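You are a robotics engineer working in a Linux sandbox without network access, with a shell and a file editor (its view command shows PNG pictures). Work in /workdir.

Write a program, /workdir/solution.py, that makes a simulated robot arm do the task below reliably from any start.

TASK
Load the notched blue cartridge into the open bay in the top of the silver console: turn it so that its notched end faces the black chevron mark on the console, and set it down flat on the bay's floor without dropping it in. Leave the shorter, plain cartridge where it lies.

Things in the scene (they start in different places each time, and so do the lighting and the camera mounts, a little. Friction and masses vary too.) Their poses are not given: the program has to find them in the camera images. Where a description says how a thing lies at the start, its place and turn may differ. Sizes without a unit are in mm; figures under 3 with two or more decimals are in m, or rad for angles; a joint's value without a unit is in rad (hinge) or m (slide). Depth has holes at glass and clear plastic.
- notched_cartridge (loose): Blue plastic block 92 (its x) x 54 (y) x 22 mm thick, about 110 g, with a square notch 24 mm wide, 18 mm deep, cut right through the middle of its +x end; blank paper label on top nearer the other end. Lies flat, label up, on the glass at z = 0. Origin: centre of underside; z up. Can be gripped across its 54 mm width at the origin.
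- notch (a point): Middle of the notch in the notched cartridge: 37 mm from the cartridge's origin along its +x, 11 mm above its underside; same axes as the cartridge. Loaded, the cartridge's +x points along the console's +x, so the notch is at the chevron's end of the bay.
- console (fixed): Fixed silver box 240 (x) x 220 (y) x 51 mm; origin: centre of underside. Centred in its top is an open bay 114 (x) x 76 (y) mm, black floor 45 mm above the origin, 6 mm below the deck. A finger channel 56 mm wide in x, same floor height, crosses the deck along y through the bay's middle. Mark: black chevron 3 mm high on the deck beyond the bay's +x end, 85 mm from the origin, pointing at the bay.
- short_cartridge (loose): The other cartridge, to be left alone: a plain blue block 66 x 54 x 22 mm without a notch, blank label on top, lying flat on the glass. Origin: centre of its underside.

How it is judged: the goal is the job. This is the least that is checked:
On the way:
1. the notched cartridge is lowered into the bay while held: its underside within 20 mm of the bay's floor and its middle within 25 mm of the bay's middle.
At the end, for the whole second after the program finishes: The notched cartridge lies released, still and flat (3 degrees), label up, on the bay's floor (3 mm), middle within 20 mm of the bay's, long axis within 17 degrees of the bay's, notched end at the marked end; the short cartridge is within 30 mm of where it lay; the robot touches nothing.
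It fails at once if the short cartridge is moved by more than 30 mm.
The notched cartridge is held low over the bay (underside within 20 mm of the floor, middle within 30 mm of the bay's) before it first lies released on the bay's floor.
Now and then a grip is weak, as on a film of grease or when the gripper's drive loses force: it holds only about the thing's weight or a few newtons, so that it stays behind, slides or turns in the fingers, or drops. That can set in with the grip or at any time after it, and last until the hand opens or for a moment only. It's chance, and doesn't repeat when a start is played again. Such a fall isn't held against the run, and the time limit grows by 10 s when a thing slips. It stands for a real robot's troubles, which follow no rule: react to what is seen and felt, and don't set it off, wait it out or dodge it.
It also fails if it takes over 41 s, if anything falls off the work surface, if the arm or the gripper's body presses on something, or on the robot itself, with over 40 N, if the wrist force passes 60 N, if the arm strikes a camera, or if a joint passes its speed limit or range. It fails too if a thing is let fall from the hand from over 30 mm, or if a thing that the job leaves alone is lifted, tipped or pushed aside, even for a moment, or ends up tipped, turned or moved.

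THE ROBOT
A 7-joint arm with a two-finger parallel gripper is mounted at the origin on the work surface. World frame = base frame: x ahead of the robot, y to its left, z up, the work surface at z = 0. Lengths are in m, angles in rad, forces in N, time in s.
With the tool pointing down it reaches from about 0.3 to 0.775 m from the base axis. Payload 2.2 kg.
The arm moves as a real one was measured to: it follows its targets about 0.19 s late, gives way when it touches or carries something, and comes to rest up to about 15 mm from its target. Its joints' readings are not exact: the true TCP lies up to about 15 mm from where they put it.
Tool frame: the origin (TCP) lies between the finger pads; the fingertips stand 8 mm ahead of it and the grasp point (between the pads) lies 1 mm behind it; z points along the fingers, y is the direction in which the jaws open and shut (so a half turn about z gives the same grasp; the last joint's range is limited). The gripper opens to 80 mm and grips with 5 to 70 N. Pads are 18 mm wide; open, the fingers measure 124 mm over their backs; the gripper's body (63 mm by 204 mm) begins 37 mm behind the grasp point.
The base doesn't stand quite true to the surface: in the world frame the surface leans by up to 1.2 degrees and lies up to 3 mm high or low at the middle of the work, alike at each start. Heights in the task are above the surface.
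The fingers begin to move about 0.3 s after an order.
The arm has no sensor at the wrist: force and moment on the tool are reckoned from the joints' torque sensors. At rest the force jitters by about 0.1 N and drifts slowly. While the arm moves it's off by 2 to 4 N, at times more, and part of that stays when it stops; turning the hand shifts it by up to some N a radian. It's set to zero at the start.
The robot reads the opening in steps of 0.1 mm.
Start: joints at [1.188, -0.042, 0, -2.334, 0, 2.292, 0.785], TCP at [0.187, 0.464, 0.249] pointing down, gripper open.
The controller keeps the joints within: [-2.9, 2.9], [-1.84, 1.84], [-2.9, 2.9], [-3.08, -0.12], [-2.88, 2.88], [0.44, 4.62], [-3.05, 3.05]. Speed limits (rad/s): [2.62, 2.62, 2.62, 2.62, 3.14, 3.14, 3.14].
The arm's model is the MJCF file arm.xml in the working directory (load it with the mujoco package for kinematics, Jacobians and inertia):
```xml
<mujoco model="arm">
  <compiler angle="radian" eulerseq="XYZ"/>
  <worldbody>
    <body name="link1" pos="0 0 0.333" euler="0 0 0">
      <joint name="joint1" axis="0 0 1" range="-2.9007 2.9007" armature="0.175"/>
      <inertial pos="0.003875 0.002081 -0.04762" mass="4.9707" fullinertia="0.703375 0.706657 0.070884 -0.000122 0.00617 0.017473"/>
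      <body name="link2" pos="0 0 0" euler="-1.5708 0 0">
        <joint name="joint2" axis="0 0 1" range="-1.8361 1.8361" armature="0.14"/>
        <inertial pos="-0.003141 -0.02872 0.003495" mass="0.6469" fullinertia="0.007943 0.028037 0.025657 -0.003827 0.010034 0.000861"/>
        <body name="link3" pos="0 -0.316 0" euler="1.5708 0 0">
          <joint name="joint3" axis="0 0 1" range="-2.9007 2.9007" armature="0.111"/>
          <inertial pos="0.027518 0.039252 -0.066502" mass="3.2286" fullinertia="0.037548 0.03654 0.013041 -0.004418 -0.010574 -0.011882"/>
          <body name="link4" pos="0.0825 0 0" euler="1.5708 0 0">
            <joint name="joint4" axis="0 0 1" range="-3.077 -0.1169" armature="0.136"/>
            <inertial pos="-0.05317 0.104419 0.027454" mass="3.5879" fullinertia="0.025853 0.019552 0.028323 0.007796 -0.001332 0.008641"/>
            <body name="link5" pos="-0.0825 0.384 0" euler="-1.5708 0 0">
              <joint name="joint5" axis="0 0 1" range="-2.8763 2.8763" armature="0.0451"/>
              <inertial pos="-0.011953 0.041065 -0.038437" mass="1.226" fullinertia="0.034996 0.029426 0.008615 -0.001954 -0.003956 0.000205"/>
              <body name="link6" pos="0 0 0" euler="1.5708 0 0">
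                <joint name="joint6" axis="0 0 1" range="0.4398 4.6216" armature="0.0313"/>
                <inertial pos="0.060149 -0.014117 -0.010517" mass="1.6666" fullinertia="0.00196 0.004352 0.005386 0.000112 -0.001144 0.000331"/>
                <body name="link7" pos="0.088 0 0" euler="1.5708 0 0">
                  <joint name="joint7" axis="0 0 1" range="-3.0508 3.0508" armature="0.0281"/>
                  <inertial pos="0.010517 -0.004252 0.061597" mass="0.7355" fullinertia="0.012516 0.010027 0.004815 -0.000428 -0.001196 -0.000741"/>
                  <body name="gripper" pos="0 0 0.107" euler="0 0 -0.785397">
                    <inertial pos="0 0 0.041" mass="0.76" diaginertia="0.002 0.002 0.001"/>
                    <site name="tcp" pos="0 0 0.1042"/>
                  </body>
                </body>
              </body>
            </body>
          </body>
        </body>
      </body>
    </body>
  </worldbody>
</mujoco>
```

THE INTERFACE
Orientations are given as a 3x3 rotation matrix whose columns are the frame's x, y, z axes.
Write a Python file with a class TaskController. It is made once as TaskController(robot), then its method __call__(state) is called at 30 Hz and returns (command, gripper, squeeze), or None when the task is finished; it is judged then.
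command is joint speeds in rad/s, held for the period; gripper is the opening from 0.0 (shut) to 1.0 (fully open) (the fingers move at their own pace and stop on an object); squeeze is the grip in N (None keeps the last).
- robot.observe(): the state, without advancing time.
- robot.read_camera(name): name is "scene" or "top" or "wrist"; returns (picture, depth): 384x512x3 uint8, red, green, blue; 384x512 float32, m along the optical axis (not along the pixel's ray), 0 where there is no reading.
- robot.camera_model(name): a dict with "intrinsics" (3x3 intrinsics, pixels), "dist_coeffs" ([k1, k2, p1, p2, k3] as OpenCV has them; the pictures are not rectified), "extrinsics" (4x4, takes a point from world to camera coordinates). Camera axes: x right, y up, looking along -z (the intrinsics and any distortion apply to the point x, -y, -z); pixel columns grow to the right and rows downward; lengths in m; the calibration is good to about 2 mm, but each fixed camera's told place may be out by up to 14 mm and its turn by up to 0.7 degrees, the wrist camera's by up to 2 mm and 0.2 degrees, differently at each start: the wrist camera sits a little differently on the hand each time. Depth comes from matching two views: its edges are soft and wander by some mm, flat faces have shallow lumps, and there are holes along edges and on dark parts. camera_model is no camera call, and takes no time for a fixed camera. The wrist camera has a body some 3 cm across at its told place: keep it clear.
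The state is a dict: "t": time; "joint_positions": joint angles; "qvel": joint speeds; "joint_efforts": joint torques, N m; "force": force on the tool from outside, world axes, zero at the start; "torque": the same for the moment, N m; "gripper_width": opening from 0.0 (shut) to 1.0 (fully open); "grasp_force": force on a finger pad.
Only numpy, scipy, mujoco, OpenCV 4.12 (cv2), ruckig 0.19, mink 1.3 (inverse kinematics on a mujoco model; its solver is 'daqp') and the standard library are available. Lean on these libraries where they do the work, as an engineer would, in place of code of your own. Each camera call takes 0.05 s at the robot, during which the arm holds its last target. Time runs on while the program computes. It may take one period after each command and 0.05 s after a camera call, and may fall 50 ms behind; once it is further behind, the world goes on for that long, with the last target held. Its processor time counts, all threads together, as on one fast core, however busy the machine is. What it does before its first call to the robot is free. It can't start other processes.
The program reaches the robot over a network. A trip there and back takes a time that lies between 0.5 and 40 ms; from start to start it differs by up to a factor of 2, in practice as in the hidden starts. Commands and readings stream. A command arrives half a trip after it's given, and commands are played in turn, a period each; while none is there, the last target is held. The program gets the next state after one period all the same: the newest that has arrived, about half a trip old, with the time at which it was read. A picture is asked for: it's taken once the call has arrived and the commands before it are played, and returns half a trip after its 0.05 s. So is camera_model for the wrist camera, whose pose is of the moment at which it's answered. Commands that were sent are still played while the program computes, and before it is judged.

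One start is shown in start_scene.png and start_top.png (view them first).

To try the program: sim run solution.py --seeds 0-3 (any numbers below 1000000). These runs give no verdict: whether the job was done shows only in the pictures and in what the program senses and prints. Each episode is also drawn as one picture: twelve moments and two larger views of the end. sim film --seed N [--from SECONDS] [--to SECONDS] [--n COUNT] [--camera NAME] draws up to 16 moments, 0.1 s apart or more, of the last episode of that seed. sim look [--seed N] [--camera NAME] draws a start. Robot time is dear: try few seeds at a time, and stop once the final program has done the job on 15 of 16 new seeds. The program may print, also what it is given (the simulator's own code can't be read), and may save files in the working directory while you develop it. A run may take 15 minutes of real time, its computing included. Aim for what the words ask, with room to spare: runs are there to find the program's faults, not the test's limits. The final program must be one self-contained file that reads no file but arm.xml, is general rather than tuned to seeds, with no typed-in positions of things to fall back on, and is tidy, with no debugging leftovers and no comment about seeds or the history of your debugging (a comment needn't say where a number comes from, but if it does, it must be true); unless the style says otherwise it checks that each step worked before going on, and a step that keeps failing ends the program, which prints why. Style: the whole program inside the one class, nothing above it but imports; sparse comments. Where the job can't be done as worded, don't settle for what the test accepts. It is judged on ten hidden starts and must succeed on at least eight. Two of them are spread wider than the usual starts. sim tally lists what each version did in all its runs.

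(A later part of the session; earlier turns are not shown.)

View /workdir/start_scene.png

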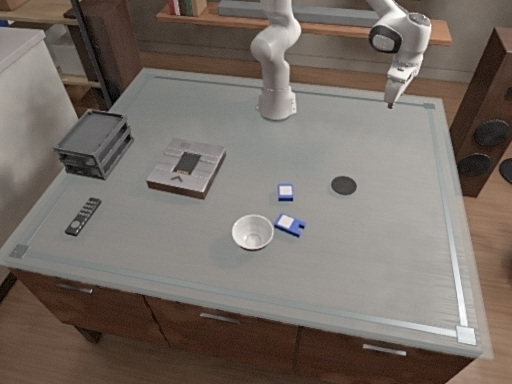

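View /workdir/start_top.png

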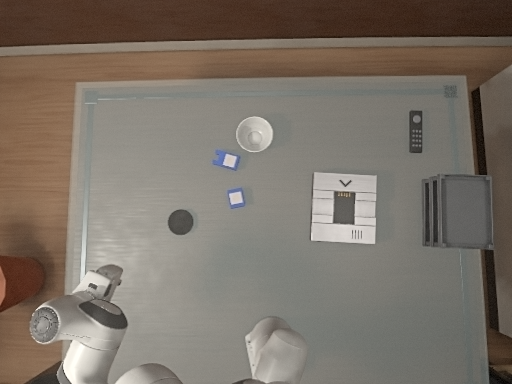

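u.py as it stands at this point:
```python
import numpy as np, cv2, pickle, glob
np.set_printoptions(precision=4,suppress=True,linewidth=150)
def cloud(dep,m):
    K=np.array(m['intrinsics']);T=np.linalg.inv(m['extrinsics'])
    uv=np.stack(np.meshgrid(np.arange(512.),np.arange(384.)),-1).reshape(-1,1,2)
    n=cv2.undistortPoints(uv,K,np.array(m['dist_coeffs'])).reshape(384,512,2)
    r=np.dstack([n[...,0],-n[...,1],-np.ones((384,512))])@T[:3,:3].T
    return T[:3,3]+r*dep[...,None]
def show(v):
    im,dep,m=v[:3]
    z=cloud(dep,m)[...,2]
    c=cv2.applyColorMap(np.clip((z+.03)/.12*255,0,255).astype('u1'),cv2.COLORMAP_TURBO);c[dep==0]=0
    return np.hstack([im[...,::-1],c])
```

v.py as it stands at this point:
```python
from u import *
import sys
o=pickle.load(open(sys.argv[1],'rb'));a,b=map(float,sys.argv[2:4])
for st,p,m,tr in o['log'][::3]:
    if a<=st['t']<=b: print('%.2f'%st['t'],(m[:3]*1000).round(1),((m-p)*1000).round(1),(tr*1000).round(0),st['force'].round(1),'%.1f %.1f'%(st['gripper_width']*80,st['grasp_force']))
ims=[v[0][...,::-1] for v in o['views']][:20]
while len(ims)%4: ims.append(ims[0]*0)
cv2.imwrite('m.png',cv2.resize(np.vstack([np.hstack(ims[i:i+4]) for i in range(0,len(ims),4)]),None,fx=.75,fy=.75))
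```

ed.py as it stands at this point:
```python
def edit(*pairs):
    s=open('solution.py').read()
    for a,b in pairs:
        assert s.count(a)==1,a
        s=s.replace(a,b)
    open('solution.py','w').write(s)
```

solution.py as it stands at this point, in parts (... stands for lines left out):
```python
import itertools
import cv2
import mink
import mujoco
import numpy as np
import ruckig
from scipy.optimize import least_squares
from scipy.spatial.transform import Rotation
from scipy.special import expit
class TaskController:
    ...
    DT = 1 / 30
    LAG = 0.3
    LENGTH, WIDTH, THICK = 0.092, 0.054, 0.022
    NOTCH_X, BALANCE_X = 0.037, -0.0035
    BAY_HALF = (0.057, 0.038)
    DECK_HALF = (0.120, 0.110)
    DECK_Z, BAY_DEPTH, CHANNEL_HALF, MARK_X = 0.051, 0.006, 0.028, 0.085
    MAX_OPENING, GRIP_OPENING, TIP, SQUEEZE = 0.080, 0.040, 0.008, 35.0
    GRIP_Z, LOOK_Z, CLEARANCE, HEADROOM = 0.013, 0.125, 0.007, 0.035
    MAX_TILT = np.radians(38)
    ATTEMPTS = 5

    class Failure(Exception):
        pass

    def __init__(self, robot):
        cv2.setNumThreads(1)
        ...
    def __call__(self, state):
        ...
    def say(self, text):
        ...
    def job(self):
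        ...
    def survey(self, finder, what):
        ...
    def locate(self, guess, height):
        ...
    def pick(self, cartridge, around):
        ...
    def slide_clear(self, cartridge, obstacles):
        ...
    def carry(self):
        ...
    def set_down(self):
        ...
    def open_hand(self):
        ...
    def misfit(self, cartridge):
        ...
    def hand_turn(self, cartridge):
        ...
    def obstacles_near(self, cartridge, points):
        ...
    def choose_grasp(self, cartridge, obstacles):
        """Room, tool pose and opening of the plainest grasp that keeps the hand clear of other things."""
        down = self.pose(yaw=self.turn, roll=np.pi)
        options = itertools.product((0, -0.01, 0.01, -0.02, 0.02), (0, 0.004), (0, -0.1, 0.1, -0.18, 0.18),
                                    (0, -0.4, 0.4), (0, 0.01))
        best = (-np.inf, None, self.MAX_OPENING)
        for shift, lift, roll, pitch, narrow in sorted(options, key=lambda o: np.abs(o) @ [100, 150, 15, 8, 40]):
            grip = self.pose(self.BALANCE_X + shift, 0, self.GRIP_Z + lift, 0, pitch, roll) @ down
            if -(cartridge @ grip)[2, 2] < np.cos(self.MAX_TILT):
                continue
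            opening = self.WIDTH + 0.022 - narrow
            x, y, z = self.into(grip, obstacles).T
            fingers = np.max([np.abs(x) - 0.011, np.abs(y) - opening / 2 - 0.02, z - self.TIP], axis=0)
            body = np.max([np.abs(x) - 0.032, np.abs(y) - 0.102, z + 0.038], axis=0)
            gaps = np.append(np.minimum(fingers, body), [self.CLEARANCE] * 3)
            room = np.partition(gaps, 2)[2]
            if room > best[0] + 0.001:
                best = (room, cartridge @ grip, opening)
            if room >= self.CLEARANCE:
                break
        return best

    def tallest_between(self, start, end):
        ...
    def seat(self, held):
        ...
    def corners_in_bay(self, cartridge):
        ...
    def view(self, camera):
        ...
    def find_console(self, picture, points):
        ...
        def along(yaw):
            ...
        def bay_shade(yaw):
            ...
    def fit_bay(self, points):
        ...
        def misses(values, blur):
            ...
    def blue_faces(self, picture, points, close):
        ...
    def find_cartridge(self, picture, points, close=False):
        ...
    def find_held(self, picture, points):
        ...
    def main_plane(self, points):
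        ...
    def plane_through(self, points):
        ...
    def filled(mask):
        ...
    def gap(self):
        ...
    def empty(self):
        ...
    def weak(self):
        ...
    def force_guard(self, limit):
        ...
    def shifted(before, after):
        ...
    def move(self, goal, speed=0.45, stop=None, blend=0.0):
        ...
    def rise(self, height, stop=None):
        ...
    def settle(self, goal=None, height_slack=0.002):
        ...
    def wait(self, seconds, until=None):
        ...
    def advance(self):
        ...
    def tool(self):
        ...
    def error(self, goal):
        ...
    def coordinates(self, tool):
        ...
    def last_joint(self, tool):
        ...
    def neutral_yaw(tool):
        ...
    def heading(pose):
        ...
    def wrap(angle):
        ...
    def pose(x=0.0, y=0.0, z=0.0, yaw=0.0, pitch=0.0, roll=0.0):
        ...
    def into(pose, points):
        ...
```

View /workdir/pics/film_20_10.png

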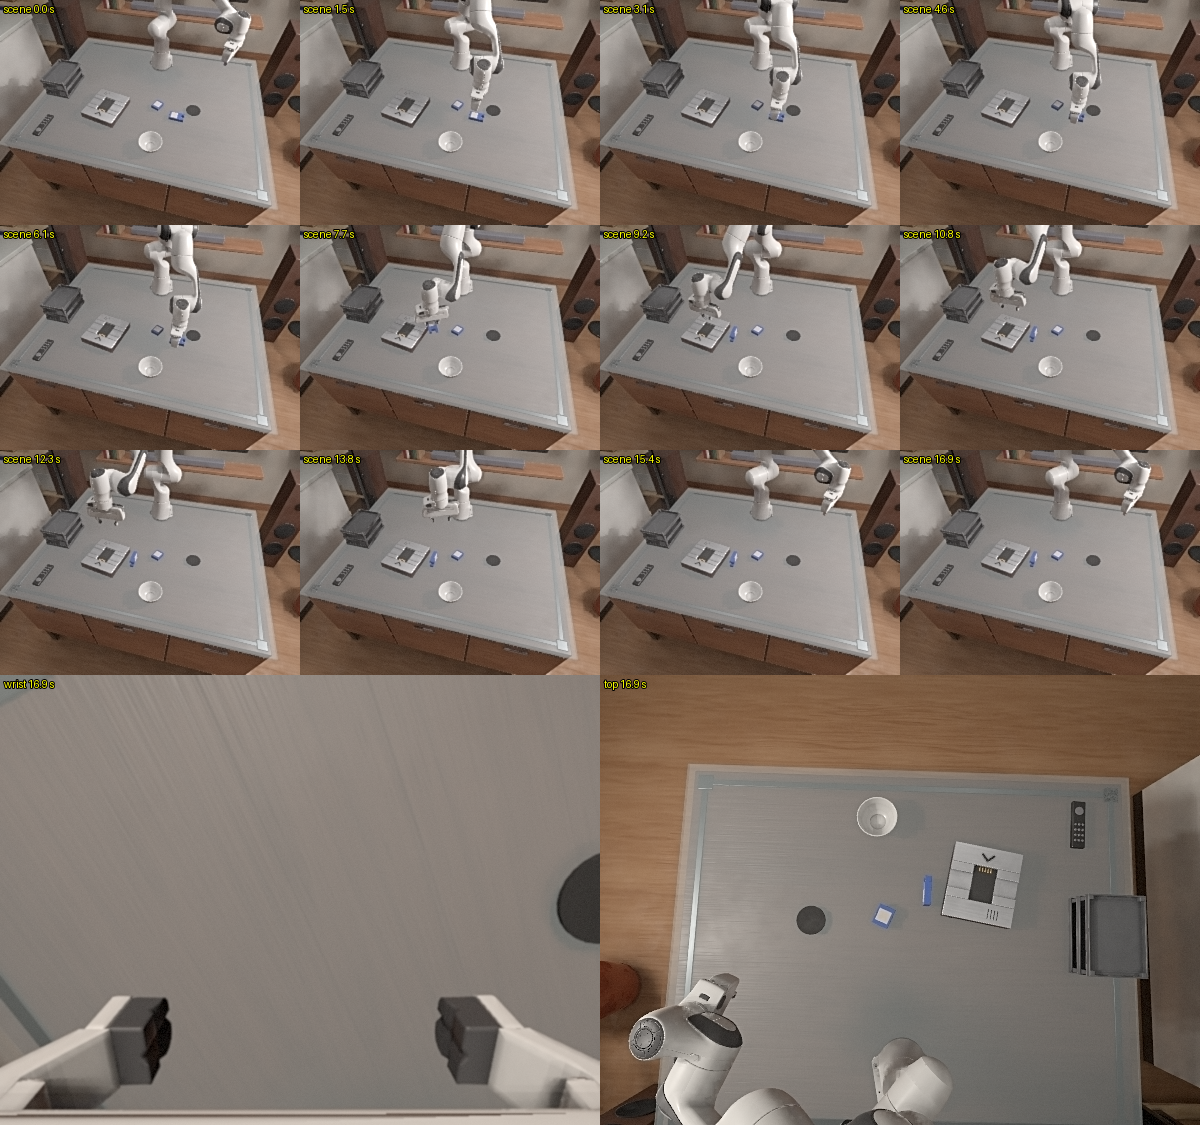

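```bash
cd /workdir; (cat solution.py tail.py inj.py; echo DIST=0.335) > devF.py; sim run devF.py --seeds 10 | cut -c1-150
```

```text
seed 10: ran (29.32 s)
  peaks (forces smoothed over 0.04 s; joint_speed as a share of its limit): {'wrist_N': 4.98, 'joint_speed': 0.55}
  printed:
    0.0 s:   cart [517.4, 213.0, -9.7, 87.1, 0.0, 0.0] in bay [-115.4, 438.0, -54.7, 97.1, 0.0, 0.0]
    1.8 s:   cart [520.7, 212.4, 5.2, 88.0, -0.9, 0.3] in bay [-112.1, 437.9, -39.8, 98.0, -0.9, 0.2]
    1.8 s:   grasp [-3.5, -0.0, 13.0, 0.0, -0.0, -0.0] 0.076 room 0.0070
    4.9 s:   held [4.7, -1.5, 15.2, 0.0, -0.5, -0.2] in bay [-114.5, 437.6, -45.2, 97.7, -0.9, 0.5] gf 35
    5.8 s:   held [4.6, -1.6, 15.3, -0.0, -0.5, 0.2] in bay [-107.2, 444.5, -28.0, 97.7, -1.7, -0.6] gf 19
    7.3 s: INJECT
    10.3 s:   cart [535.1, -60.3, 5.3, 15.7, -0.4, 0.2] in bay [-50.6, 171.9, -44.9, 25.7, -0.5, 0.1]
    11.6 s:   cart [537.1, -59.2, 6.2, 15.7, -0.8, 0.4] in bay [-48.8, 173.3, -44.0, 25.7, -0.8, 0.2]
    11.6 s: the cartridge slipped out on the way
    11.6 s:   grasp [-3.5, -0.0, 17.0, 0.0, -0.0, -5.7] 0.066 room 0.0064
    14.5 s:   held [5.4, -3.0, 19.1, 0.0, -0.3, 5.9] in bay [-48.5, 174.5, -44.3, 26.2, -0.5, 0.2] gf 35
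    17.3 s:   cart [537.7, -59.1, 6.3, 16.1, -0.8, 0.5] in bay [-48.2, 173.5, -43.9, 26.1, -0.8, 0.3]
    17.3 s: the grip was weak, so the cartridge was put back
    17.3 s:   grasp [-3.5, -0.0, 17.0, -0.0, 0.0, -5.7] 0.066 room 0.0062
    20.2 s:   held [5.4, -2.9, 19.0, 0.0, -0.3, 5.9] in bay [-48.0, 174.4, -44.2, 26.6, -0.5, 0.3] gf 35
    21.1 s:   held [5.3, -2.8, 19.1, 0.0, -0.3, 5.9] in bay [-38.7, 177.7, -27.2, 26.7, -1.9, -0.2] gf 35
    23.1 s:   bay [562.9, -237.6, 53.0, -9.5, -1.0, 0.5] was [555.0, -238.3, 50.2, -10.0, 0.0, 0.0]
    23.1 s:   held [5.3, -2.8, 19.1, 0.0, -0.3, 6.0] in bay [-37.5, -5.5, 47.2, 0.7, 0.5, 0.5] gf 35
    24.5 s:   held [5.2, -2.8, 19.1, 0.0, -0.3, 6.0] in bay [-1.9, -0.7, 14.9, 0.9, 0.6, 0.7] gf 35
    25.7 s:   held [5.3, -2.9, 19.1, 0.0, -0.6, 6.0] in bay [-1.5, 0.4, 0.4, 0.9, 0.6, 0.3] gf 35
    28.0 s:   cart [561.2, -237.2, 53.4, -9.1, -0.7, 0.6] in bay [-1.7, 0.1, 0.5, 0.4, 0.3, 0.1]
    28.0 s: the cartridge is loaded, 2 mm from the bay's middle
    /workdir/d/r_15272224.pkl
seed 10 drawn, picture: /workdir/pics/film_21_10.png
1 run
```

```bash
cd /workdir; python - <<'E'
from u import *
import os
for f in sorted(glob.glob('d/r_*'),key=os.path.getmtime):
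    L=pickle.load(open(f,'rb'))['log'];out=[];t0=None;dip=False
    for st,*_ in L:
        g=st['grasp_force'];w=st['gripper_width']*80
        if t0 is None and g>30 and w>50: t0=st['t'];out.append('| grip %.1f'%t0)
        if t0 is not None:
            if w>56 or w<46: t0=None;dip=False
            elif 0.5<g<28 and not dip: dip=True;out.append('dip+%.2f(%.0f)'%(st['t']-t0,g))
            elif g>30 and dip: dip=False;out.append('back+%.2f'%(st['t']-t0))
    print(f,*out)
E
cat solution.py tail.py - > devG.py <<'E'

Dev=TaskController
class TaskController(Dev):
    n=0
    def choose_grasp(s,*a):
        g=super().choose_grasp(*a); s.n+=1
        return (-1,*g[1:]) if s.n==1 else g
E
sim run devG.py --seeds 8 | cut -c1-150
```

```text
d/r_88074215.pkl | grip 6.3
d/r_88074409.pkl | grip 5.9
d/r_88172266.pkl | grip 4.5
d/r_88173696.pkl | grip 6.3
d/r_88173991.pkl | grip 5.7 dip+1.11(26) back+1.24
d/r_88188165.pkl | grip 4.8
d/r_88188616.pkl | grip 5.0
d/r_88189121.pkl | grip 6.7
d/r_88528490.pkl | grip 5.5
d/r_88554473.pkl | grip 5.5 | grip 14.4
d/r_88591880.pkl | grip 4.8 | grip 16.8 dip+0.22(6) | grip 23.7 dip+0.22(8) back+0.58
d/r_88623619.pkl | grip 4.8 | grip 16.0
d/r_88651179.pkl | grip 6.0 dip+1.61(13) | grip 14.6
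d/r_88692315.pkl | grip 4.8 | grip 11.7 dip+0.22(6) | grip 17.5 dip+0.43(19) back+0.66
d/r_88706593.pkl | grip 5.7 | grip 13.2
d/r_15131804.pkl | grip 4.8
d/r_15272224.pkl | grip 4.8 dip+0.22(21) | grip 14.3 dip+0.22(9) | grip 20.0
seed 8: ran (22.65 s)
  peaks (forces smoothed over 0.04 s; joint_speed as a share of its limit): {'wrist_N': 10.32, 'joint_speed': 0.61}
  printed:
    0.0 s:   cart [473.7, 127.6, 3.1, 91.4, 0.0, 0.0] in bay [85.2, 235.6, -41.9, 83.4, 0.0, 0.0]
    1.9 s:   cart [477.3, 136.5, 5.6, 91.5, -1.1, 0.4] in bay [89.9, 243.9, -39.4, 83.5, -1.0, 0.6]
    1.9 s:   grasp [-3.5, -0.0, 13.0, 0.0, 0.0, -0.0] 0.076 room 0.0070
    7.9 s:   cart [463.1, 191.2, 4.6, 97.1, -1.0, 0.4] in bay [83.4, 300.0, -46.0, 89.1, -0.9, 0.6]
    8.9 s:   cart [464.4, 192.1, 5.4, 97.0, -1.1, 0.4] in bay [84.9, 300.7, -45.2, 89.0, -1.1, 0.6]
    8.9 s: there was no room for the fingers, so the cartridge was slid aside
    8.9 s:   grasp [-3.5, -0.0, 13.0, -0.0, -0.0, -0.0] 0.076 room 0.0070
    12.0 s:   held [5.0, -1.0, 14.8, 0.0, -0.5, -0.4] in bay [82.8, 301.4, -45.3, 88.7, -1.0, 0.8] gf 35
    12.9 s:   held [5.1, -1.0, 14.8, -0.0, -0.5, -0.4] in bay [92.1, 305.7, -27.8, 88.7, -2.4, 0.0] gf 35
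    16.4 s:   bay [426.7, -110.4, 50.9, 9.0, -1.1, 0.5] was [422.2, -117.5, 50.6, 8.0, 0.0, 0.0]
    16.4 s:   held [5.0, -0.9, 14.8, -0.0, -0.5, -0.4] in bay [-31.9, -9.5, 45.4, -0.4, 2.4, -0.8] gf 35
    17.9 s:   held [5.0, -0.9, 14.8, 0.0, -0.6, -0.4] in bay [-1.2, 0.4, 14.8, -0.3, 1.0, 0.1] gf 35
    19.1 s:   held [4.9, -0.9, 14.8, 0.0, -0.3, -0.4] in bay [-0.1, 1.2, 0.1, -0.2, 0.7, -0.1] gf 35
    21.3 s:   cart [426.8, -110.8, 51.3, 8.5, -0.7, 0.7] in bay [0.0, -0.4, 0.4, -0.5, 0.4, 0.1]
    21.3 s: the cartridge is loaded, 1 mm from the bay's middle
    /workdir/d/r_15377457.pkl
seed 8 drawn, picture: /workdir/pics/film_22_8.png
1 run
```

```bash
cd /workdir; sed -i 's/ATTEMPTS = 5/ATTEMPTS = 6/' solution.py; sed -n 1,260p solution.py; sim run solution.py --seeds 100-105 | cut -c1-150
```

```text
import itertools

import cv2
import mink
import mujoco
import numpy as np
import ruckig
from scipy.optimize import least_squares
from scipy.spatial.transform import Rotation
from scipy.special import expit


class TaskController:
    """Loads the notched cartridge into the console's bay.

    Poses are 4x4 matrices; the bay's origin is the middle of its floor.
    Steps are generators that yield one joint speed command per period.
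    """

    DT = 1 / 30
    LAG = 0.3
    LENGTH, WIDTH, THICK = 0.092, 0.054, 0.022
    NOTCH_X, BALANCE_X = 0.037, -0.0035
    BAY_HALF = (0.057, 0.038)
    DECK_HALF = (0.120, 0.110)
    DECK_Z, BAY_DEPTH, CHANNEL_HALF, MARK_X = 0.051, 0.006, 0.028, 0.085
    MAX_OPENING, GRIP_OPENING, TIP, SQUEEZE = 0.080, 0.040, 0.008, 35.0
    GRIP_Z, LOOK_Z, CLEARANCE, HEADROOM = 0.013, 0.125, 0.007, 0.035
    MAX_TILT = np.radians(38)
    ATTEMPTS = 6

    class Failure(Exception):
        pass

    def __init__(self, robot):
        cv2.setNumThreads(1)
        self.robot = robot
        self.rng = np.random.default_rng(0)
        model = mujoco.MjModel.from_xml_path("arm.xml")
        self.target = mink.Configuration(model)
        self.measured = mink.Configuration(model)
        self.tool_task = mink.FrameTask("tcp", "site", 1.0, 0.4)
        self.elbow_task = mink.PostureTask(model, [0, 0, 0.01, 0, 0, 0, 0], gain=0.02)
        self.elbow_task.set_target(np.zeros(7))
        self.limits = [
            mink.ConfigurationLimit(model, gain=0.3, min_distance_from_limits=0.06),
            mink.VelocityLimit(model, {f"joint{i}": 1.6 if i < 5 else 2.2 for i in range(1, 8)}),
        ]
        self.planner = ruckig.Ruckig(6, self.DT)
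        self.plan = ruckig.InputParameter(6)
        self.plan.synchronization = ruckig.Synchronization.Phase
        self.plan.max_acceleration = [0.9] * 3 + [4.0] * 3
        self.plan.max_jerk = [6.0] * 3 + [25.0] * 3
        self.sample = ruckig.OutputParameter(6)
        self.trim = np.zeros(6)
        self.opening = self.MAX_OPENING
        self.rays = {}
        self.state = self.home = self.mount = self.seen_from = None
        self.bay = self.clutter = self.turn = self.held = self.last_grip = None
        self.steps = self.job()

    def __call__(self, state):
        self.state = state
        if self.opening == self.GRIP_OPENING and not self.empty():
            self.last_grip = self.tool()
        try:
            return next(self.steps), self.opening / self.MAX_OPENING, self.SQUEEZE
        except StopIteration:
            pass
        except self.Failure as reason:
            self.say(f"giving up: {reason}")
        return None

    def say(self, text):
        print(f"{self.state['t']:.1f} s: {text}")

    # The job

    def job(self):
        self.target.update(self.state["joint_positions"])
        self.home = self.tool()
        self.plan.current_position = self.coordinates(self.home)
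        self.mount = np.linalg.inv(self.robot.camera_model("wrist")["extrinsics"] @ self.home)
        self.bay, self.clutter = self.survey(self.find_console, "console")
        guess = self.survey(self.find_cartridge, "notched cartridge")
        cartridge, around = yield from self.locate(guess, self.LOOK_Z)
        # The cartridge's underside tells how high the surface lies by the arm's own readings.
        self.bay[2, 3] += cartridge[2, 3]
        for _ in range(self.ATTEMPTS):
            trouble = yield from self.pick(cartridge, around)
            if trouble:
                guess, height = cartridge, self.LOOK_Z
            else:
                trouble = (yield from self.carry()) or (yield from self.set_down())
                guess = self.last_grip @ self.held
                guess[2, 3] = self.bay[2, 3]
                height = self.LOOK_Z + (0.04 if trouble else 0.0)
            yield from self.open_hand()
            cartridge, around = yield from self.locate(guess, height)
            trouble = trouble or self.misfit(cartridge)
            if not trouble:
                off = np.linalg.norm(self.into(self.bay, cartridge[:3, 3]))
                self.say(f"the cartridge is loaded, {1000 * off:.0f} mm from the bay's middle")
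                return
            self.say(trouble)
        raise self.Failure(f"{self.ATTEMPTS} attempts failed")

    def survey(self, finder, what):
        for camera in ("top", "top", "scene"):
            found = finder(*self.view(camera))
            if found is not None:
                return found
        raise self.Failure(f"the fixed cameras don't show the {what}")

    def locate(self, guess, height):
        """Returns the cartridge's pose and the points around it, as the wrist camera sees them."""
        misses = 0
        for looks_left in range(5, -1, -1):
            x, y, z = guess[:3, 3] + [0, 0, height + 0.08 * (misses % 2)]
            yield from self.rise(z - 0.04)
            self.opening = self.MAX_OPENING
            yield from self.move(self.pose(x, y, z, self.heading(guess) + self.hand_turn(guess), roll=np.pi))
            yield from self.settle()
            picture, points = self.view("wrist")
            cartridge = self.find_cartridge(picture, points, close=True)
            if cartridge is not None:
                aside = np.linalg.norm(cartridge[:2, 3] - [x, y])
                askew = abs(self.wrap(self.heading(cartridge) + self.hand_turn(cartridge) - self.heading(self.tool())))
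                if (aside < 0.045 and askew < 0.4) or not looks_left:
                    return cartridge, points
                guess, height, misses = cartridge, self.LOOK_Z, 0
                continue
            misses += 1
            if misses == 2:
                yield from self.move(self.home)
                yield from self.settle()
                guess, height = self.survey(self.find_cartridge, "notched cartridge lying label up"), self.LOOK_Z
        raise self.Failure("the wrist camera doesn't show the notched cartridge lying label up")

    def pick(self, cartridge, around):
        """Returns what went wrong, if anything; so do carry and set_down."""
        self.turn = self.hand_turn(cartridge)
        obstacles = self.obstacles_near(cartridge, around)
        room, grasp, self.opening = self.choose_grasp(cartridge, obstacles)
        if room < 0.001:
            yield from self.slide_clear(cartridge, obstacles)
            return "there was no room for the fingers, so the cartridge was slid aside"
        above = grasp @ self.pose(z=-0.035)
        yield from self.move(above, 0.25)
        yield from self.settle(above, height_slack=0.006)
        if np.linalg.norm(self.error(above)[:2]) > 0.006:
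            return "the hand didn't get over the cartridge"
        if not (yield from self.move(grasp, 0.08, self.force_guard(12.0))):
            return "the hand met something on the way down"
        yield from self.settle(grasp)
        self.opening = self.GRIP_OPENING
        yield from self.wait(2.0, lambda: self.state["grasp_force"] > 0.7 * self.SQUEEZE)
        yield from self.wait(0.15)
        if self.empty():
            return "the fingers didn't close on the cartridge"
        before = self.find_held(*self.view("wrist"))
        if before is not None and (yield from self.move(self.pose(z=0.026) @ grasp, 0.1, self.weak)):
            yield from self.wait(self.LAG)
            self.held = self.find_held(*self.view("wrist"))
            if self.held is not None and not self.shifted(before, self.held) and not self.weak():
                return None
        guard = self.force_guard(8.0)
        yield from self.move(grasp, 0.05, lambda: guard() or self.empty())
        yield from self.wait(self.LAG)
        return "the cartridge stayed behind" if self.empty() else "the grip was weak, so the cartridge was put back"

    def slide_clear(self, cartridge, obstacles):
        """Presses the shut fingertips on the cartridge and draws it towards open space."""
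        if cartridge[2, 2] < np.cos(np.radians(10)):
            raise self.Failure("the cartridge leans where it can't be gripped")
        ways = [0.06 * np.array([np.cos(a), np.sin(a)]) for a in np.radians(np.arange(0, 360, 15))]
        way = max(ways, key=lambda w: np.linalg.norm(obstacles[:, :2] - w, axis=1).min())
        touch = self.pose(z=self.THICK + self.TIP, yaw=self.turn, roll=np.pi)
        self.opening = 0.0
        yield from self.move(self.pose(z=0.05) @ cartridge @ touch, 0.1)
        if not (yield from self.wait(1.5, lambda: self.gap() < 0.004)):
            raise self.Failure("the hand doesn't shut")
        yield from self.settle()
        yield from self.move(self.pose(z=-0.007) @ cartridge @ touch, 0.05, self.force_guard(12.0))
        yield from self.wait(self.LAG)
        yield from self.move(self.pose(z=-0.007) @ cartridge @ self.pose(*way) @ touch, 0.08, self.force_guard(12.0))
        yield from self.wait(self.LAG)

    def carry(self):
        goal = self.seat(self.held)
        # Stop short of the bay, so that the cartridge doesn't hide it from the wrist camera.
        goal[:2, 3] -= 0.03 * goal[:2, 0]
        tallest = self.tallest_between(self.tool()[:2, 3], goal[:2, 3])
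        goal[2, 3] += tallest - self.DECK_Z + self.BAY_DEPTH + self.HEADROOM
        yield from self.rise(goal[2, 3], self.empty)
        for _ in range(3):
            yield from self.move(goal, 0.35, self.empty)
            yield from self.settle()
            if self.empty():
                return "the cartridge slipped out on the way"
            bay = self.fit_bay(self.view("wrist")[1])
            if bay is not None:
                self.bay = bay
                return None
            goal[2, 3] += 0.04
        raise self.Failure("the wrist camera doesn't show the bay")

    def set_down(self):
        lost = "the cartridge slipped out over the console"
        for _ in range(4):
            held = self.find_held(*self.view("wrist"))
            if held is None:
                if (yield from self.wait(0.4, self.empty)):
                    return lost
                continue
            goal = self.seat(held)
            above = self.pose(z=self.BAY_DEPTH + 0.010) @ goal
            yield from self.move(above, 0.15, self.empty)
            if self.empty():
                return lost
            yield from self.settle(above, height_slack=0.004)
            held = self.find_held(*self.view("wrist"))
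            if held is None:
                continue
            guard = self.force_guard(6.0)
            pressed = self.pose(z=-0.006) @ self.seat(held)
            yield from self.move(pressed, 0.03, lambda: guard() or self.empty())
            yield from self.settle()
            held = self.find_held(*self.view("wrist"))
            if held is not None:
                corners = self.corners_in_bay(self.tool() @ held)
                if corners[:, 2].min() < 0.0025 and np.all(np.abs(corners[:, :2]) < self.BAY_HALF):
                    return None
                self.say("the cartridge didn't reach the bay's floor")
                yield from self.rise(above[2, 3], self.empty)
                yield from self.settle()
        raise self.Failure("the cartridge can't be lowered onto the bay's floor")

    def open_hand(self):
        # Empty fingers could drag the cartridge beneath them; they open once the hand has risen.
        if self.opening == 0 or (self.empty() and self.weak()):
            return
        self.opening = max(self.opening, self.WIDTH + 0.014)
        if not (yield from self.wait(2.5, lambda: self.gap() > self.opening - 0.003)):
            raise self.Failure("the hand doesn't open")

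    def misfit(self, cartridge):
        corners = self.corners_in_bay(cartridge)
        if cartridge[:3, 0] @ self.bay[:3, 0] < np.cos(np.radians(10)):
            return "the notch doesn't face the mark"
        if np.any(np.abs(corners[:, :2]) > self.BAY_HALF) or np.ptp(corners[:, 2]) > 0.004:
            return "the cartridge doesn't lie flat inside the bay"
        return None

    # Planning

    def hand_turn(self, cartridge):
        """Of the two like grasps, the one that suits the last joint at both ends of the carry."""
        need = [max(abs(self.last_joint(p @ self.pose(yaw=turn))) for p in (cartridge, self.bay))
                for turn in (0.0, np.pi)]
seed 100: ran (15.19 s)
  peaks (forces smoothed over 0.04 s; joint_speed as a share of its limit): {'wrist_N': 5.43, 'joint_speed': 0.63}
  printed:
    13.8 s: the cartridge is loaded, 1 mm from the bay's middle
seed 101: ran (16.03 s)
  peaks (forces smoothed over 0.04 s; joint_speed as a share of its limit): {'wrist_N': 5.21, 'joint_speed': 0.44}
  printed:
    14.7 s: the cartridge is loaded, 1 mm from the bay's middle
seed 102: ran (15.53 s)
  peaks (forces smoothed over 0.04 s; joint_speed as a share of its limit): {'wrist_N': 8.26, 'joint_speed': 0.6}
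  printed:
    14.2 s: the cartridge is loaded, 1 mm from the bay's middle
seed 103: ran (15.37 s)
  peaks (forces smoothed over 0.04 s; joint_speed as a share of its limit): {'wrist_N': 5.36, 'joint_speed': 0.52}
  printed:
    14.0 s: the cartridge is loaded, 1 mm from the bay's middle
seed 104: ran (15.06 s)
  peaks (forces smoothed over 0.04 s; joint_speed as a share of its limit): {'wrist_N': 6.87, 'joint_speed': 0.58}
  printed:
    13.7 s: the cartridge is loaded, 1 mm from the bay's middle
seed 105: ran (17.13 s)
  peaks (forces smoothed over 0.04 s; joint_speed as a share of its limit): {'wrist_N': 12.89, 'joint_speed': 0.4}
  printed:
    15.8 s: the cartridge is loaded, 1 mm from the bay's middle
seed 100 drawn, picture: /workdir/pics/film_28_100.png
seed 101 drawn, picture: /workdir/pics/film_28_101.png
seed 102 drawn, picture: /workdir/pics/film_28_102.png
seed 103 drawn, picture: /workdir/pics/film_28_103.png
seed 104 drawn, picture: /workdir/pics/film_28_104.png
seed 105 drawn, picture: /workdir/pics/film_28_105.png
6 run
```

```bash
cd /workdir; cat solution.py tail.py > dev.py; sim run dev.py --seeds 105 | cut -c1-150; python v.py $(ls -t d/r_* | head -1) 2.5 15 | awk 'NR%2==0'
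```

View /workdir/pics/film_28_105.png

```text
seed 105: ran (17.25 s, 0.05 s of it while the program computed)
  peaks (forces smoothed over 0.04 s; joint_speed as a share of its limit): {'wrist_N': 12.95, 'joint_speed': 0.4}
  printed:
    0.0 s:   cart [664.9, 193.9, -9.2, 63.1, 0.0, 0.0] in bay [80.0, 479.2, -54.2, 63.1, 0.0, 0.0]
    2.2 s:   cart [655.7, 178.5, 9.0, 63.7, -1.0, 0.4] in bay [70.8, 463.9, -36.0, 63.7, -1.0, 0.4]
    2.2 s:   grasp [-3.5, 0.0, 13.0, 0.0, 0.0, -10.3] 0.076 room 0.0070
    7.0 s:   held [4.6, -0.9, 13.7, 0.0, 0.4, 10.1] in bay [74.0, 464.0, -45.0, 64.0, -0.8, 0.7] gf 35
    7.9 s:   held [4.6, -0.9, 13.7, -0.0, 0.3, 10.1] in bay [82.5, 465.5, -30.3, 64.1, -2.0, 0.5] gf 34
    10.8 s:   bay [577.1, -301.3, 55.1, 1.0, -0.9, 0.6] was [584.9, -285.4, 54.0, 0.0, 0.0, 0.0]
    10.8 s:   held [4.7, -0.8, 13.7, -0.0, 0.3, 10.1] in bay [-22.8, 12.7, 52.0, 0.1, 0.5, 0.3] gf 34
    12.3 s:   held [4.6, -0.9, 13.7, -0.0, 0.4, 10.1] in bay [-1.3, 1.5, 15.0, -0.2, 0.8, 0.4] gf 34
    13.5 s:   held [4.5, -0.9, 13.7, 0.0, 0.4, 10.1] in bay [-1.2, 2.2, 0.2, -0.1, 0.5, -0.1] gf 35
    15.9 s:   cart [576.3, -301.4, 55.3, 0.6, -0.7, 0.6] in bay [-0.8, -0.0, 0.2, -0.3, 0.2, -0.0]
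    15.9 s: the cartridge is loaded, 1 mm from the bay's middle
    /workdir/d/r_15659191.pkl
seed 105 drawn, picture: /workdir/pics/film_29_105.png
1 run
2.61 [666.1 191.3 115.2] [ 9.3  4.7 27.5 -8.6  4.9 67.4] [0. 0. 0. 0. 0. 0.] [0.8 0.3 1. ] 80.0 0.0
2.81 [665.9 187.4  96.4] [ 17.2   8.   36.6  -6.1 -13.9 103.9] [0. 0. 0. 0. 0. 0.] [-0.2 -0.7  1.1] 76.1 0.0
3.01 [654.8 180.8  61.2] [ 7.1  2.4  4.8  2.4 -9.5 39.5] [0. 0. 0. 0. 0. 0.] [-1.1 -0.2 -0.6] 76.0 0.0
3.21 [649.2 180.6  50.9] [ 1.5  2.1 -5.5  5.5 -1.7 21.8] [0. 0. 0. 0. 0. 0.] [-0.8  0.4  0.5] 76.0 0.0
3.41 [650.5 178.9  51.8] [ 3.3  0.4 -4.5  5.1 -0.8 16.7] [-1.  0.  0.  0.  0.  0.] [-1.2  0.5 -0.5] 76.0 0.0
3.61 [650.6 178.5  51.9] [ 4.6  0.  -4.4  4.9  0.2 15.3] [-2.  0.  0.  0.  0.  0.] [-1.8  0.6 -0.4] 76.0 0.0
3.81 [650.7 178.5  52. ] [ 5.9 -0.  -4.3  4.8  1.1 14. ] [-3.  0.  0.  0.  0.  0.] [-1.6  0.8 -0.5] 76.0 0.0
4.01 [650.8 178.4  52.1] [ 7.3 -0.1 -4.3  4.6  1.9 12.8] [-4.  0.  0.  0.  0.  0.] [-1.3  1.2 -0.8] 76.0 0.0
4.21 [650.8 178.3  52. ] [ 8.5 -0.2 -4.3  4.4  2.6 11.4] [-6.  0.  0.  0.  0.  0.] [-1.4  0.8 -1.1] 76.0 0.0
4.41 [650.1 177.8  51.8] [ 7.5 -0.2 -2.2  4.1  3.6 10.4] [-6.  0.  0.  0.  0.  0.] [-1.1  0.5 -1.2] 76.0 0.0
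4.61 [649.2 177.1  51. ] [ 4.4  0.2 12.1  3.8  4.5 10.2] [-6.  0.  0.  0.  0.  0.] [ 0.1  0.4 -1. ] 76.0 0.0
4.81 [647.1 176.5  44.9] [ 0.1  0.5 20.8  5.   6.4  9.9] [-6.  0.  0.  0.  0.  0.] [ 0.3 -0.4  1.3] 76.0 0.0
5.01 [644.5 174.7  30. ] [-3.4 -0.7  8.   6.2  9.7  9.6] [-6.  0.  0.  0.  0.  0.] [-0.3  0.4 -1.1] 76.0 0.0
5.21 [644.4 173.4  24.1] [-3.5 -2.1  2.1  5.7 10.6  9.4] [-6.  0.  0.  0.  0.  0.] [-0.2 -0.6  0.8] 76.0 0.0
5.41 [645.5 173.6  24.8] [-4.4 -1.9  3.3  4.9  8.1  8. ] [-3.  0. -1.  0.  0.  0.] [-0.7 -0.9  1.5] 76.0 0.0
5.61 [646.8 173.9  25. ] [-6.5 -1.6  4.7  4.6  5.9  7.8] [ 0.  0. -2.  0.  0.  0.] [-1.1  0.2  1. ] 76.0 0.0
5.81 [650.  173.8  24.3] [-5.8 -1.6  5.3  4.2  3.1  5.5] [ 2.  0. -3.  0.  0.  0.] [-0.9  0.5  0.4] 76.0 0.0
6.01 [650.7 173.9  24.1] [-6.5 -1.5  5.9  5.7  2.9  5.2] [ 3.  0. -4.  0.  0.  0.] [-6.9 -1.   6.6] 76.0 3.3
6.21 [650.7 174.   24. ] [-7.7 -1.5  6.7  7.1  3.   5.3] [ 5.  0. -5.  0.  0.  0.] [-8.2 -0.9  8.4] 76.0 4.3
6.41 [650.8 174.   24. ] [-8.  -1.4  6.7  8.2  3.4  6. ] [ 5.  0. -5.  0.  0.  0.] [-8.9 -1.3  8.7] 76.0 4.6
6.61 [650.9 174.2  24. ] [-8.  -1.2  6.7  9.3  3.3  7. ] [ 5.  0. -5.  0.  0.  0.] [-5.6 -0.4  4.5] 74.9 2.7
6.81 [654.3 175.   22.6] [-4.5 -0.4  5.4  7.3 -0.2  4.6] [ 5.  0. -5.  0.  0.  0.] [-3.   0.8  4.1] 57.1 2.3
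7.07 [655.6 175.2  22.6] [-3.3 -0.3  5.1  7.1 -1.3  3.3] [ 5.  0. -5.  0.  0.  0.] [-1.5  0.7  1.4] 55.0 34.6
7.27 [655.8 175.2  22.7] [-3.1 -0.3 -8.3  7.1 -1.3  2.9] [ 5.  0. -5.  0.  0.  0.] [-1.4  0.5 -0.3] 55.0 34.4
7.47 [658.5 175.4  25.2] [ -0.4  -0.1 -17.9   7.8  -3.4  -2.6] [ 5.  0. -5.  0.  0.  0.] [-0.3 -1.  -1.2] 55.0 34.2
7.67 [662.5 176.4  33.8] [  3.7   1.   -9.4   9.3 -11.4 -11.3] [ 5.  0. -5.  0.  0.  0.] [ 0.3  1.  -1.2] 55.0 34.2
7.87 [663.5 176.6  37.2] [  4.7   1.1  -6.    9.5 -12.8 -13.1] [0. 0. 0. 0. 0. 0.] [-1.2 -0.2 -1.4] 55.0 34.3
8.12 [663.5 176.3  37.2] [  4.7   0.8 -18.1   9.4 -11.5 -13.6] [0. 0. 0. 0. 0. 0.] [-1.8 -0.  -1.6] 55.0 34.2
8.32 [664.4 176.9  43.8] [  5.5   1.5 -49.5  10.  -10.5 -13.1] [0. 0. 0. 0. 0. 0.] [-1.7 -1.2 -2.6] 55.0 34.2
8.52 [668.6 178.8  76.1] [  9.7   3.4 -43.1  10.7 -12.4 -10.9] [0. 0. 0. 0. 0. 0.] [-0.8  0.6 -1.2] 55.0 34.2
8.72 [671.5 179.3 112.8] [ 18.9  11.7  -8.3  42.1 -18.  -12.3] [0. 0. 0. 0. 0. 0.] [-0.7  0.6 -0.8] 55.0 34.3
8.92 [664.9 171.5 118.5] [ 25.6  44.4  -2.6 140.6 -17.1  -7.9] [0. 0. 0. 0. 0. 0.] [ 0.7  3.  -0.6] 55.0 34.3
9.12 [652.  133.4 112. ] [ 25.9  73.6  -9.1 170.4   6.4   0.1] [0. 0. 0. 0. 0. 0.] [ 0.2  2.2 -2. ] 55.0 34.2
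9.32 [640.   64.7 112.1] [ 27.2  75.   -9.1 174.2  22.4  -5.3] [0. 0. 0. 0. 0. 0.] [ 2.1  1.8 -1.2] 55.0 34.2
9.52 [625.1 -12.6 114.2] [ 25.5  67.6  -6.9 175.1  29.8 -11.7] [0. 0. 0. 0. 0. 0.] [ 1.4  0.2 -2.6] 55.0 34.2
9.72 [608.2 -83.7 115.6] [ 21.8  66.5  -5.5 176.8  32.3 -13.3] [0. 0. 0. 0. 0. 0.] [ 1.7 -0.2  0.1] 55.0 34.2
9.92 [ 592.2 -152.1  117.2] [ 19.1  67.5  -3.9 179.1  25.8 -14.9] [0. 0. 0. 0. 0. 0.] [ 2.3 -1.1 -2.3] 55.0 34.2
10.12 [ 572.9 -219.   120.6] [ 13.   50.1  -0.5 177.7  10.4 -16.2] [0. 0. 0. 0. 0. 0.] [ 1.7 -3.2 -1.5] 55.0 34.2
10.32 [ 555.6 -271.3  122.2] [  5.3  12.5   1.1  99.4  -0.8 -18.8] [0. 0. 0. 0. 0. 0.] [ 3.  -3.2 -1. ] 55.0 34.2
10.52 [ 547.6 -288.3  120.8] [ -2.5  -4.4  -0.3  32.8  -3.1 -17.9] [0. 0. 0. 0. 0. 0.] [ 1.7 -3.  -0.7] 55.0 34.2
10.72 [ 548.2 -287.1  120.1] [ -2.   -3.2  -1.   21.   -5.  -16.9] [0. 0. 0. 0. 0. 0.] [ 1.7 -1.8 -1.5] 55.0 34.2
11.03 [ 548.8 -286.1  120. ] [ -5.3   1.1   3.5  13.4  -2.4 -13.1] [0. 0. 0. 0. 0. 0.] [ 2.6 -1.9 -1.4] 55.0 34.2
11.22 [ 551.  -286.3  118. ] [-14.5   8.4  24.3   8.2   4.   -9.3] [0. 0. 0. 0. 0. 0.] [ 2.7 -1.1 -0.9] 55.0 34.3
11.43 [ 558.  -289.4  102.3] [-14.1  10.3  17.7  -3.6  16.   -0.5] [0. 0. 0. 0. 0. 0.] [ 1.9 -1.8 -0.8] 55.0 34.2
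11.62 [ 564.9 -295.8   86. ] [-7.2  3.8  1.4 -5.4 22.2 -5.8] [0. 0. 0. 0. 0. 0.] [ 2.7 -2.5 -1.5] 55.0 34.2
11.82 [ 567.5 -298.1   82.8] [-4.8  1.5 -1.8 -4.6 23.6 -8.4] [ 1.  0.  0.  0. -3.  0.] [ 3.  -1.1 -3.2] 55.0 34.2
12.03 [ 569.2 -298.2   83.7] [-4.8  1.4 -0.9 -4.  27.7 -8.1] [ 2.  0.  0.  0. -9.  0.] [ 3.4 -0.1 -2.9] 55.0 34.3
12.22 [ 570.5 -298.    83.7] [-4.1  1.6 -0.9 -3.5 22.7 -7. ] [ 3.  0.  0.  0. -9.  0.] [ 3.1 -1.1 -2.9] 55.0 34.2
12.47 [ 571.3 -298.    83.7] [-3.3  1.7  1.9 -3.8 20.7 -5. ] [ 3.  0.  0.  0. -9.  0.] [ 3.7 -1.3 -2.5] 55.0 34.2
12.68 [ 571.6 -297.5   82.6] [-3.1  2.1  6.8 -3.8 19.  -2.8] [ 3.  0.  0.  0. -9.  0.] [ 4.2 -1.8 -2.3] 55.0 34.3
12.88 [ 571.2 -297.3   77.8] [-3.4  2.4  8.  -3.  18.4 -1.9] [ 3.  0.  0.  0. -9.  0.] [ 4.  -1.7 -1.9] 55.0 34.2
13.07 [ 570.4 -297.1   71.1] [-4.2  2.6  7.4 -1.7 19.3 -2. ] [ 3.  0.  0.  0. -9.  0.] [ 2.4 -1.9 -2.3] 55.0 34.2
13.28 [ 570.7 -297.3   68.9] [-4.   2.4  6.2 -1.5 18.1 -1.7] [ 3.  0.  0.  0. -9.  0.] [0.2 0.2 4.6] 55.0 35.4
13.47 [ 571.  -297.5   68.8] [-3.7  2.2  6.2 -2.2 16.9 -0.4] [ 3.  0.  0.  0. -9.  0.] [ 0.3 -0.3  4. ] 55.0 35.2
13.73 [ 571.4 -297.7   68.8] [-3.3  2.   6.2 -3.  15.4  1.2] [ 3.  0.  0.  0. -9.  0.] [ 0.6 -1.   3.8] 55.0 35.0
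13.93 [ 571.8 -298.    68.9] [-2.9  1.7  6.3 -3.4 13.6  1.7] [ 3.  0.  0.  0. -9.  0.] [ 1.7 -2.   2.3] 56.1 1.3
14.13 [ 571.9 -302.2   70. ] [-2.8 -2.5  6.4 -8.6  7.2 -0.8] [0. 0. 0. 0. 0. 0.] [ 0.9 -3.8  3.6] 67.5 1.4
14.33 [ 572.  -302.5   70.1] [ -2.7  -2.7 -15.8  -9.1   6.6  -0.5] [0. 0. 0. 0. 0. 0.] [-0.6 -2.9  3.9] 68.0 1.5
14.53 [ 576.4 -303.    77.2] [  1.8  -3.3 -47.4  -0.2  -2.7  -6.7] [0. 0. 0. 0. 0. 0.] [ 1.3 -1.8 -1.7] 68.0 0.0
14.73 [ 582.4 -303.6  109.2] [  7.6  -3.9 -30.8  10.3 -14.5  -9. ] [0. 0. 0. 0. 0. 0.] [ 1.1 -1.7 -0. ] 68.0 0.0
14.93 [ 583.7 -303.1  137.2] [  8.6  -3.6  -5.9  10.6 -29.6 -55. ] [0. 0. 0. 0. 0. 0.] [ 3.1 -2.1  2.6] 68.0 0.0
```

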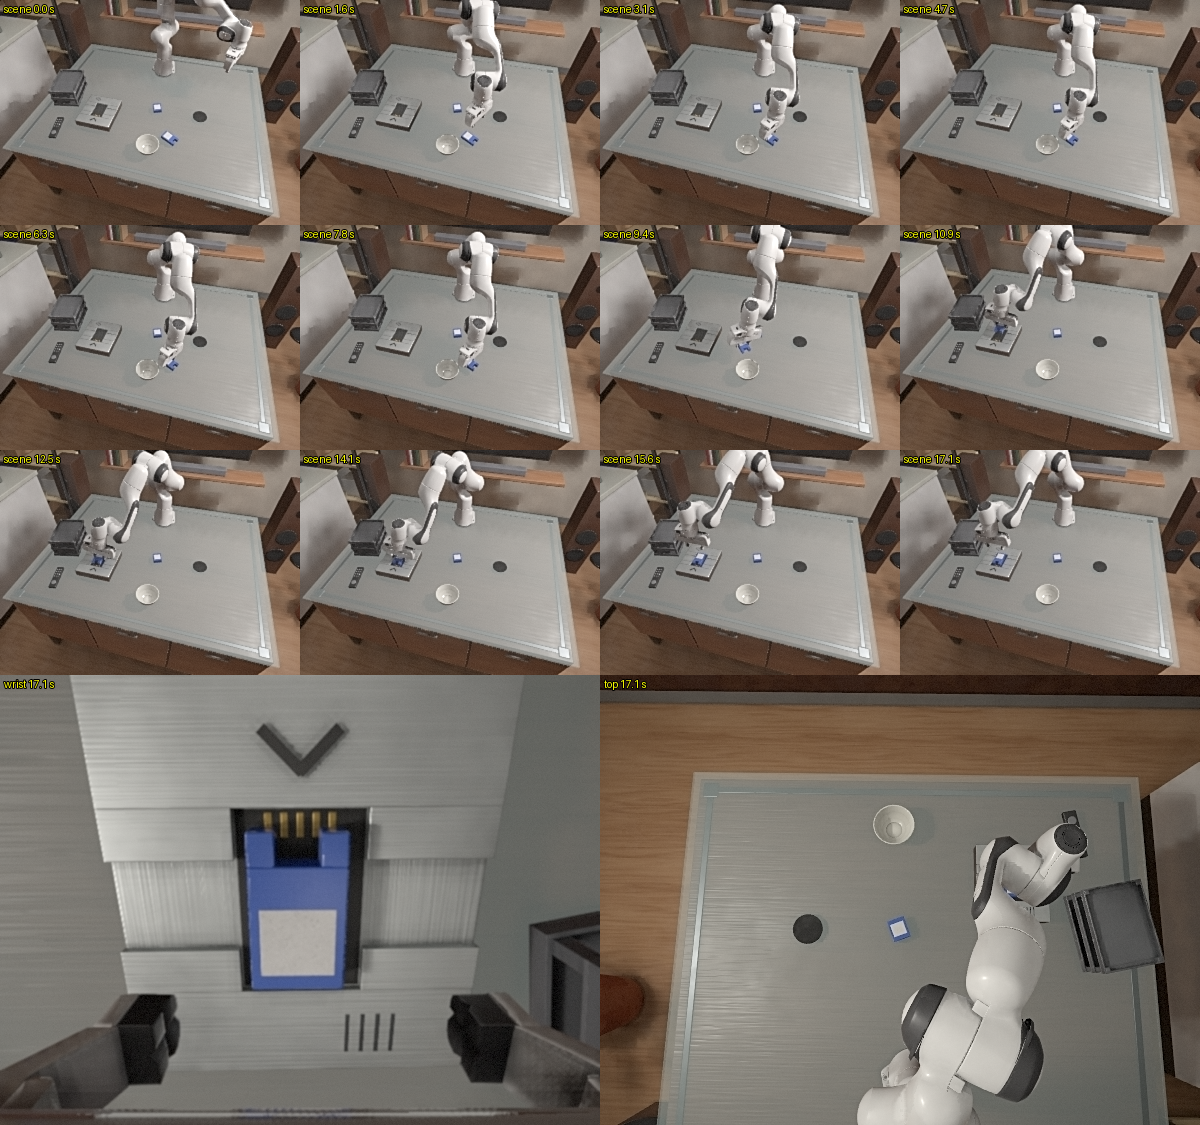

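```bash
cd /workdir; python - <<'E'
from ed import edit
edit(('''            if -(cartridge @ grip)[2, 2] < np.cos(self.MAX_TILT):
                continue
            opening = self.WIDTH + 0.022 - narrow
''','''            opening = self.WIDTH + 0.022 - narrow
            lowest_tip = grip[2, 3] - np.abs(grip[2, :3]) @ [0.009, opening / 2 + 0.012, self.TIP]
            if lowest_tip < 0.0008 or -(cartridge @ grip)[2, 2] < np.cos(self.MAX_TILT):
                continue
'''))
E
sim run solution.py --seeds 105 | cut -c1-150; sim run solution.py --seeds 200-207 | cut -c1-150
```

```text
seed 105: ran (17.02 s, 0.05 s of it while the program computed)
  peaks (forces smoothed over 0.04 s; joint_speed as a share of its limit): {'wrist_N': 5.91, 'joint_speed': 0.4}
  printed:
    15.7 s: the cartridge is loaded, 1 mm from the bay's middle
seed 105 drawn, picture: /workdir/pics/film_30_105.png
1 run
seed 200: ran (14.77 s)
  peaks (forces smoothed over 0.04 s; joint_speed as a share of its limit): {'wrist_N': 7.7, 'joint_speed': 0.48}
  printed:
    13.4 s: the cartridge is loaded, 1 mm from the bay's middle
seed 201: ran (14.89 s)
  peaks (forces smoothed over 0.04 s; joint_speed as a share of its limit): {'wrist_N': 5.09, 'joint_speed': 0.48}
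  printed:
    13.5 s: the cartridge is loaded, 1 mm from the bay's middle
seed 202: ran (16.49 s, 0.1 s of it while the program computed)
  peaks (forces smoothed over 0.04 s; joint_speed as a share of its limit): {'wrist_N': 10.06, 'joint_speed': 0.53}
  printed:
    15.1 s: the cartridge is loaded, 1 mm from the bay's middle
seed 203: ran (14.47 s)
  peaks (forces smoothed over 0.04 s; joint_speed as a share of its limit): {'wrist_N': 7.62, 'joint_speed': 0.46}
  printed:
    13.1 s: the cartridge is loaded, 1 mm from the bay's middle
seed 204: ran (14.52 s)
  peaks (forces smoothed over 0.04 s; joint_speed as a share of its limit): {'wrist_N': 6.88, 'joint_speed': 0.43}
  printed:
    13.2 s: the cartridge is loaded, 1 mm from the bay's middle
seed 205: ran (14.62 s)
  peaks (forces smoothed over 0.04 s; joint_speed as a share of its limit): {'wrist_N': 5.26, 'joint_speed': 0.33}
  printed:
    13.3 s: the cartridge is loaded, 3 mm from the bay's middle
seed 206: ran (15.5 s)
  peaks (forces smoothed over 0.04 s; joint_speed as a share of its limit): {'wrist_N': 5.17, 'joint_speed': 0.67}
  printed:
    14.2 s: the cartridge is loaded, 2 mm from the bay's middle
seed 207: ran (21.81 s)
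  peaks (forces smoothed over 0.04 s; joint_speed as a share of its limit): {'wrist_N': 8.39, 'joint_speed': 0.41}
  printed:
    8.8 s: the grip was weak, so the cartridge was put back
    20.5 s: the cartridge is loaded, 1 mm from the bay's middle
seed 200 drawn, picture: /workdir/pics/film_38_200.png
seed 201 drawn, picture: /workdir/pics/film_38_201.png
seed 202 drawn, picture: /workdir/pics/film_38_202.png
seed 203 drawn, picture: /workdir/pics/film_38_203.png
seed 204 drawn, picture: /workdir/pics/film_38_204.png
seed 205 drawn, picture: /workdir/pics/film_38_205.png
seed 206 drawn, picture: /workdir/pics/film_38_206.png
seed 207 drawn, picture: /workdir/pics/film_38_207.png
8 run
```

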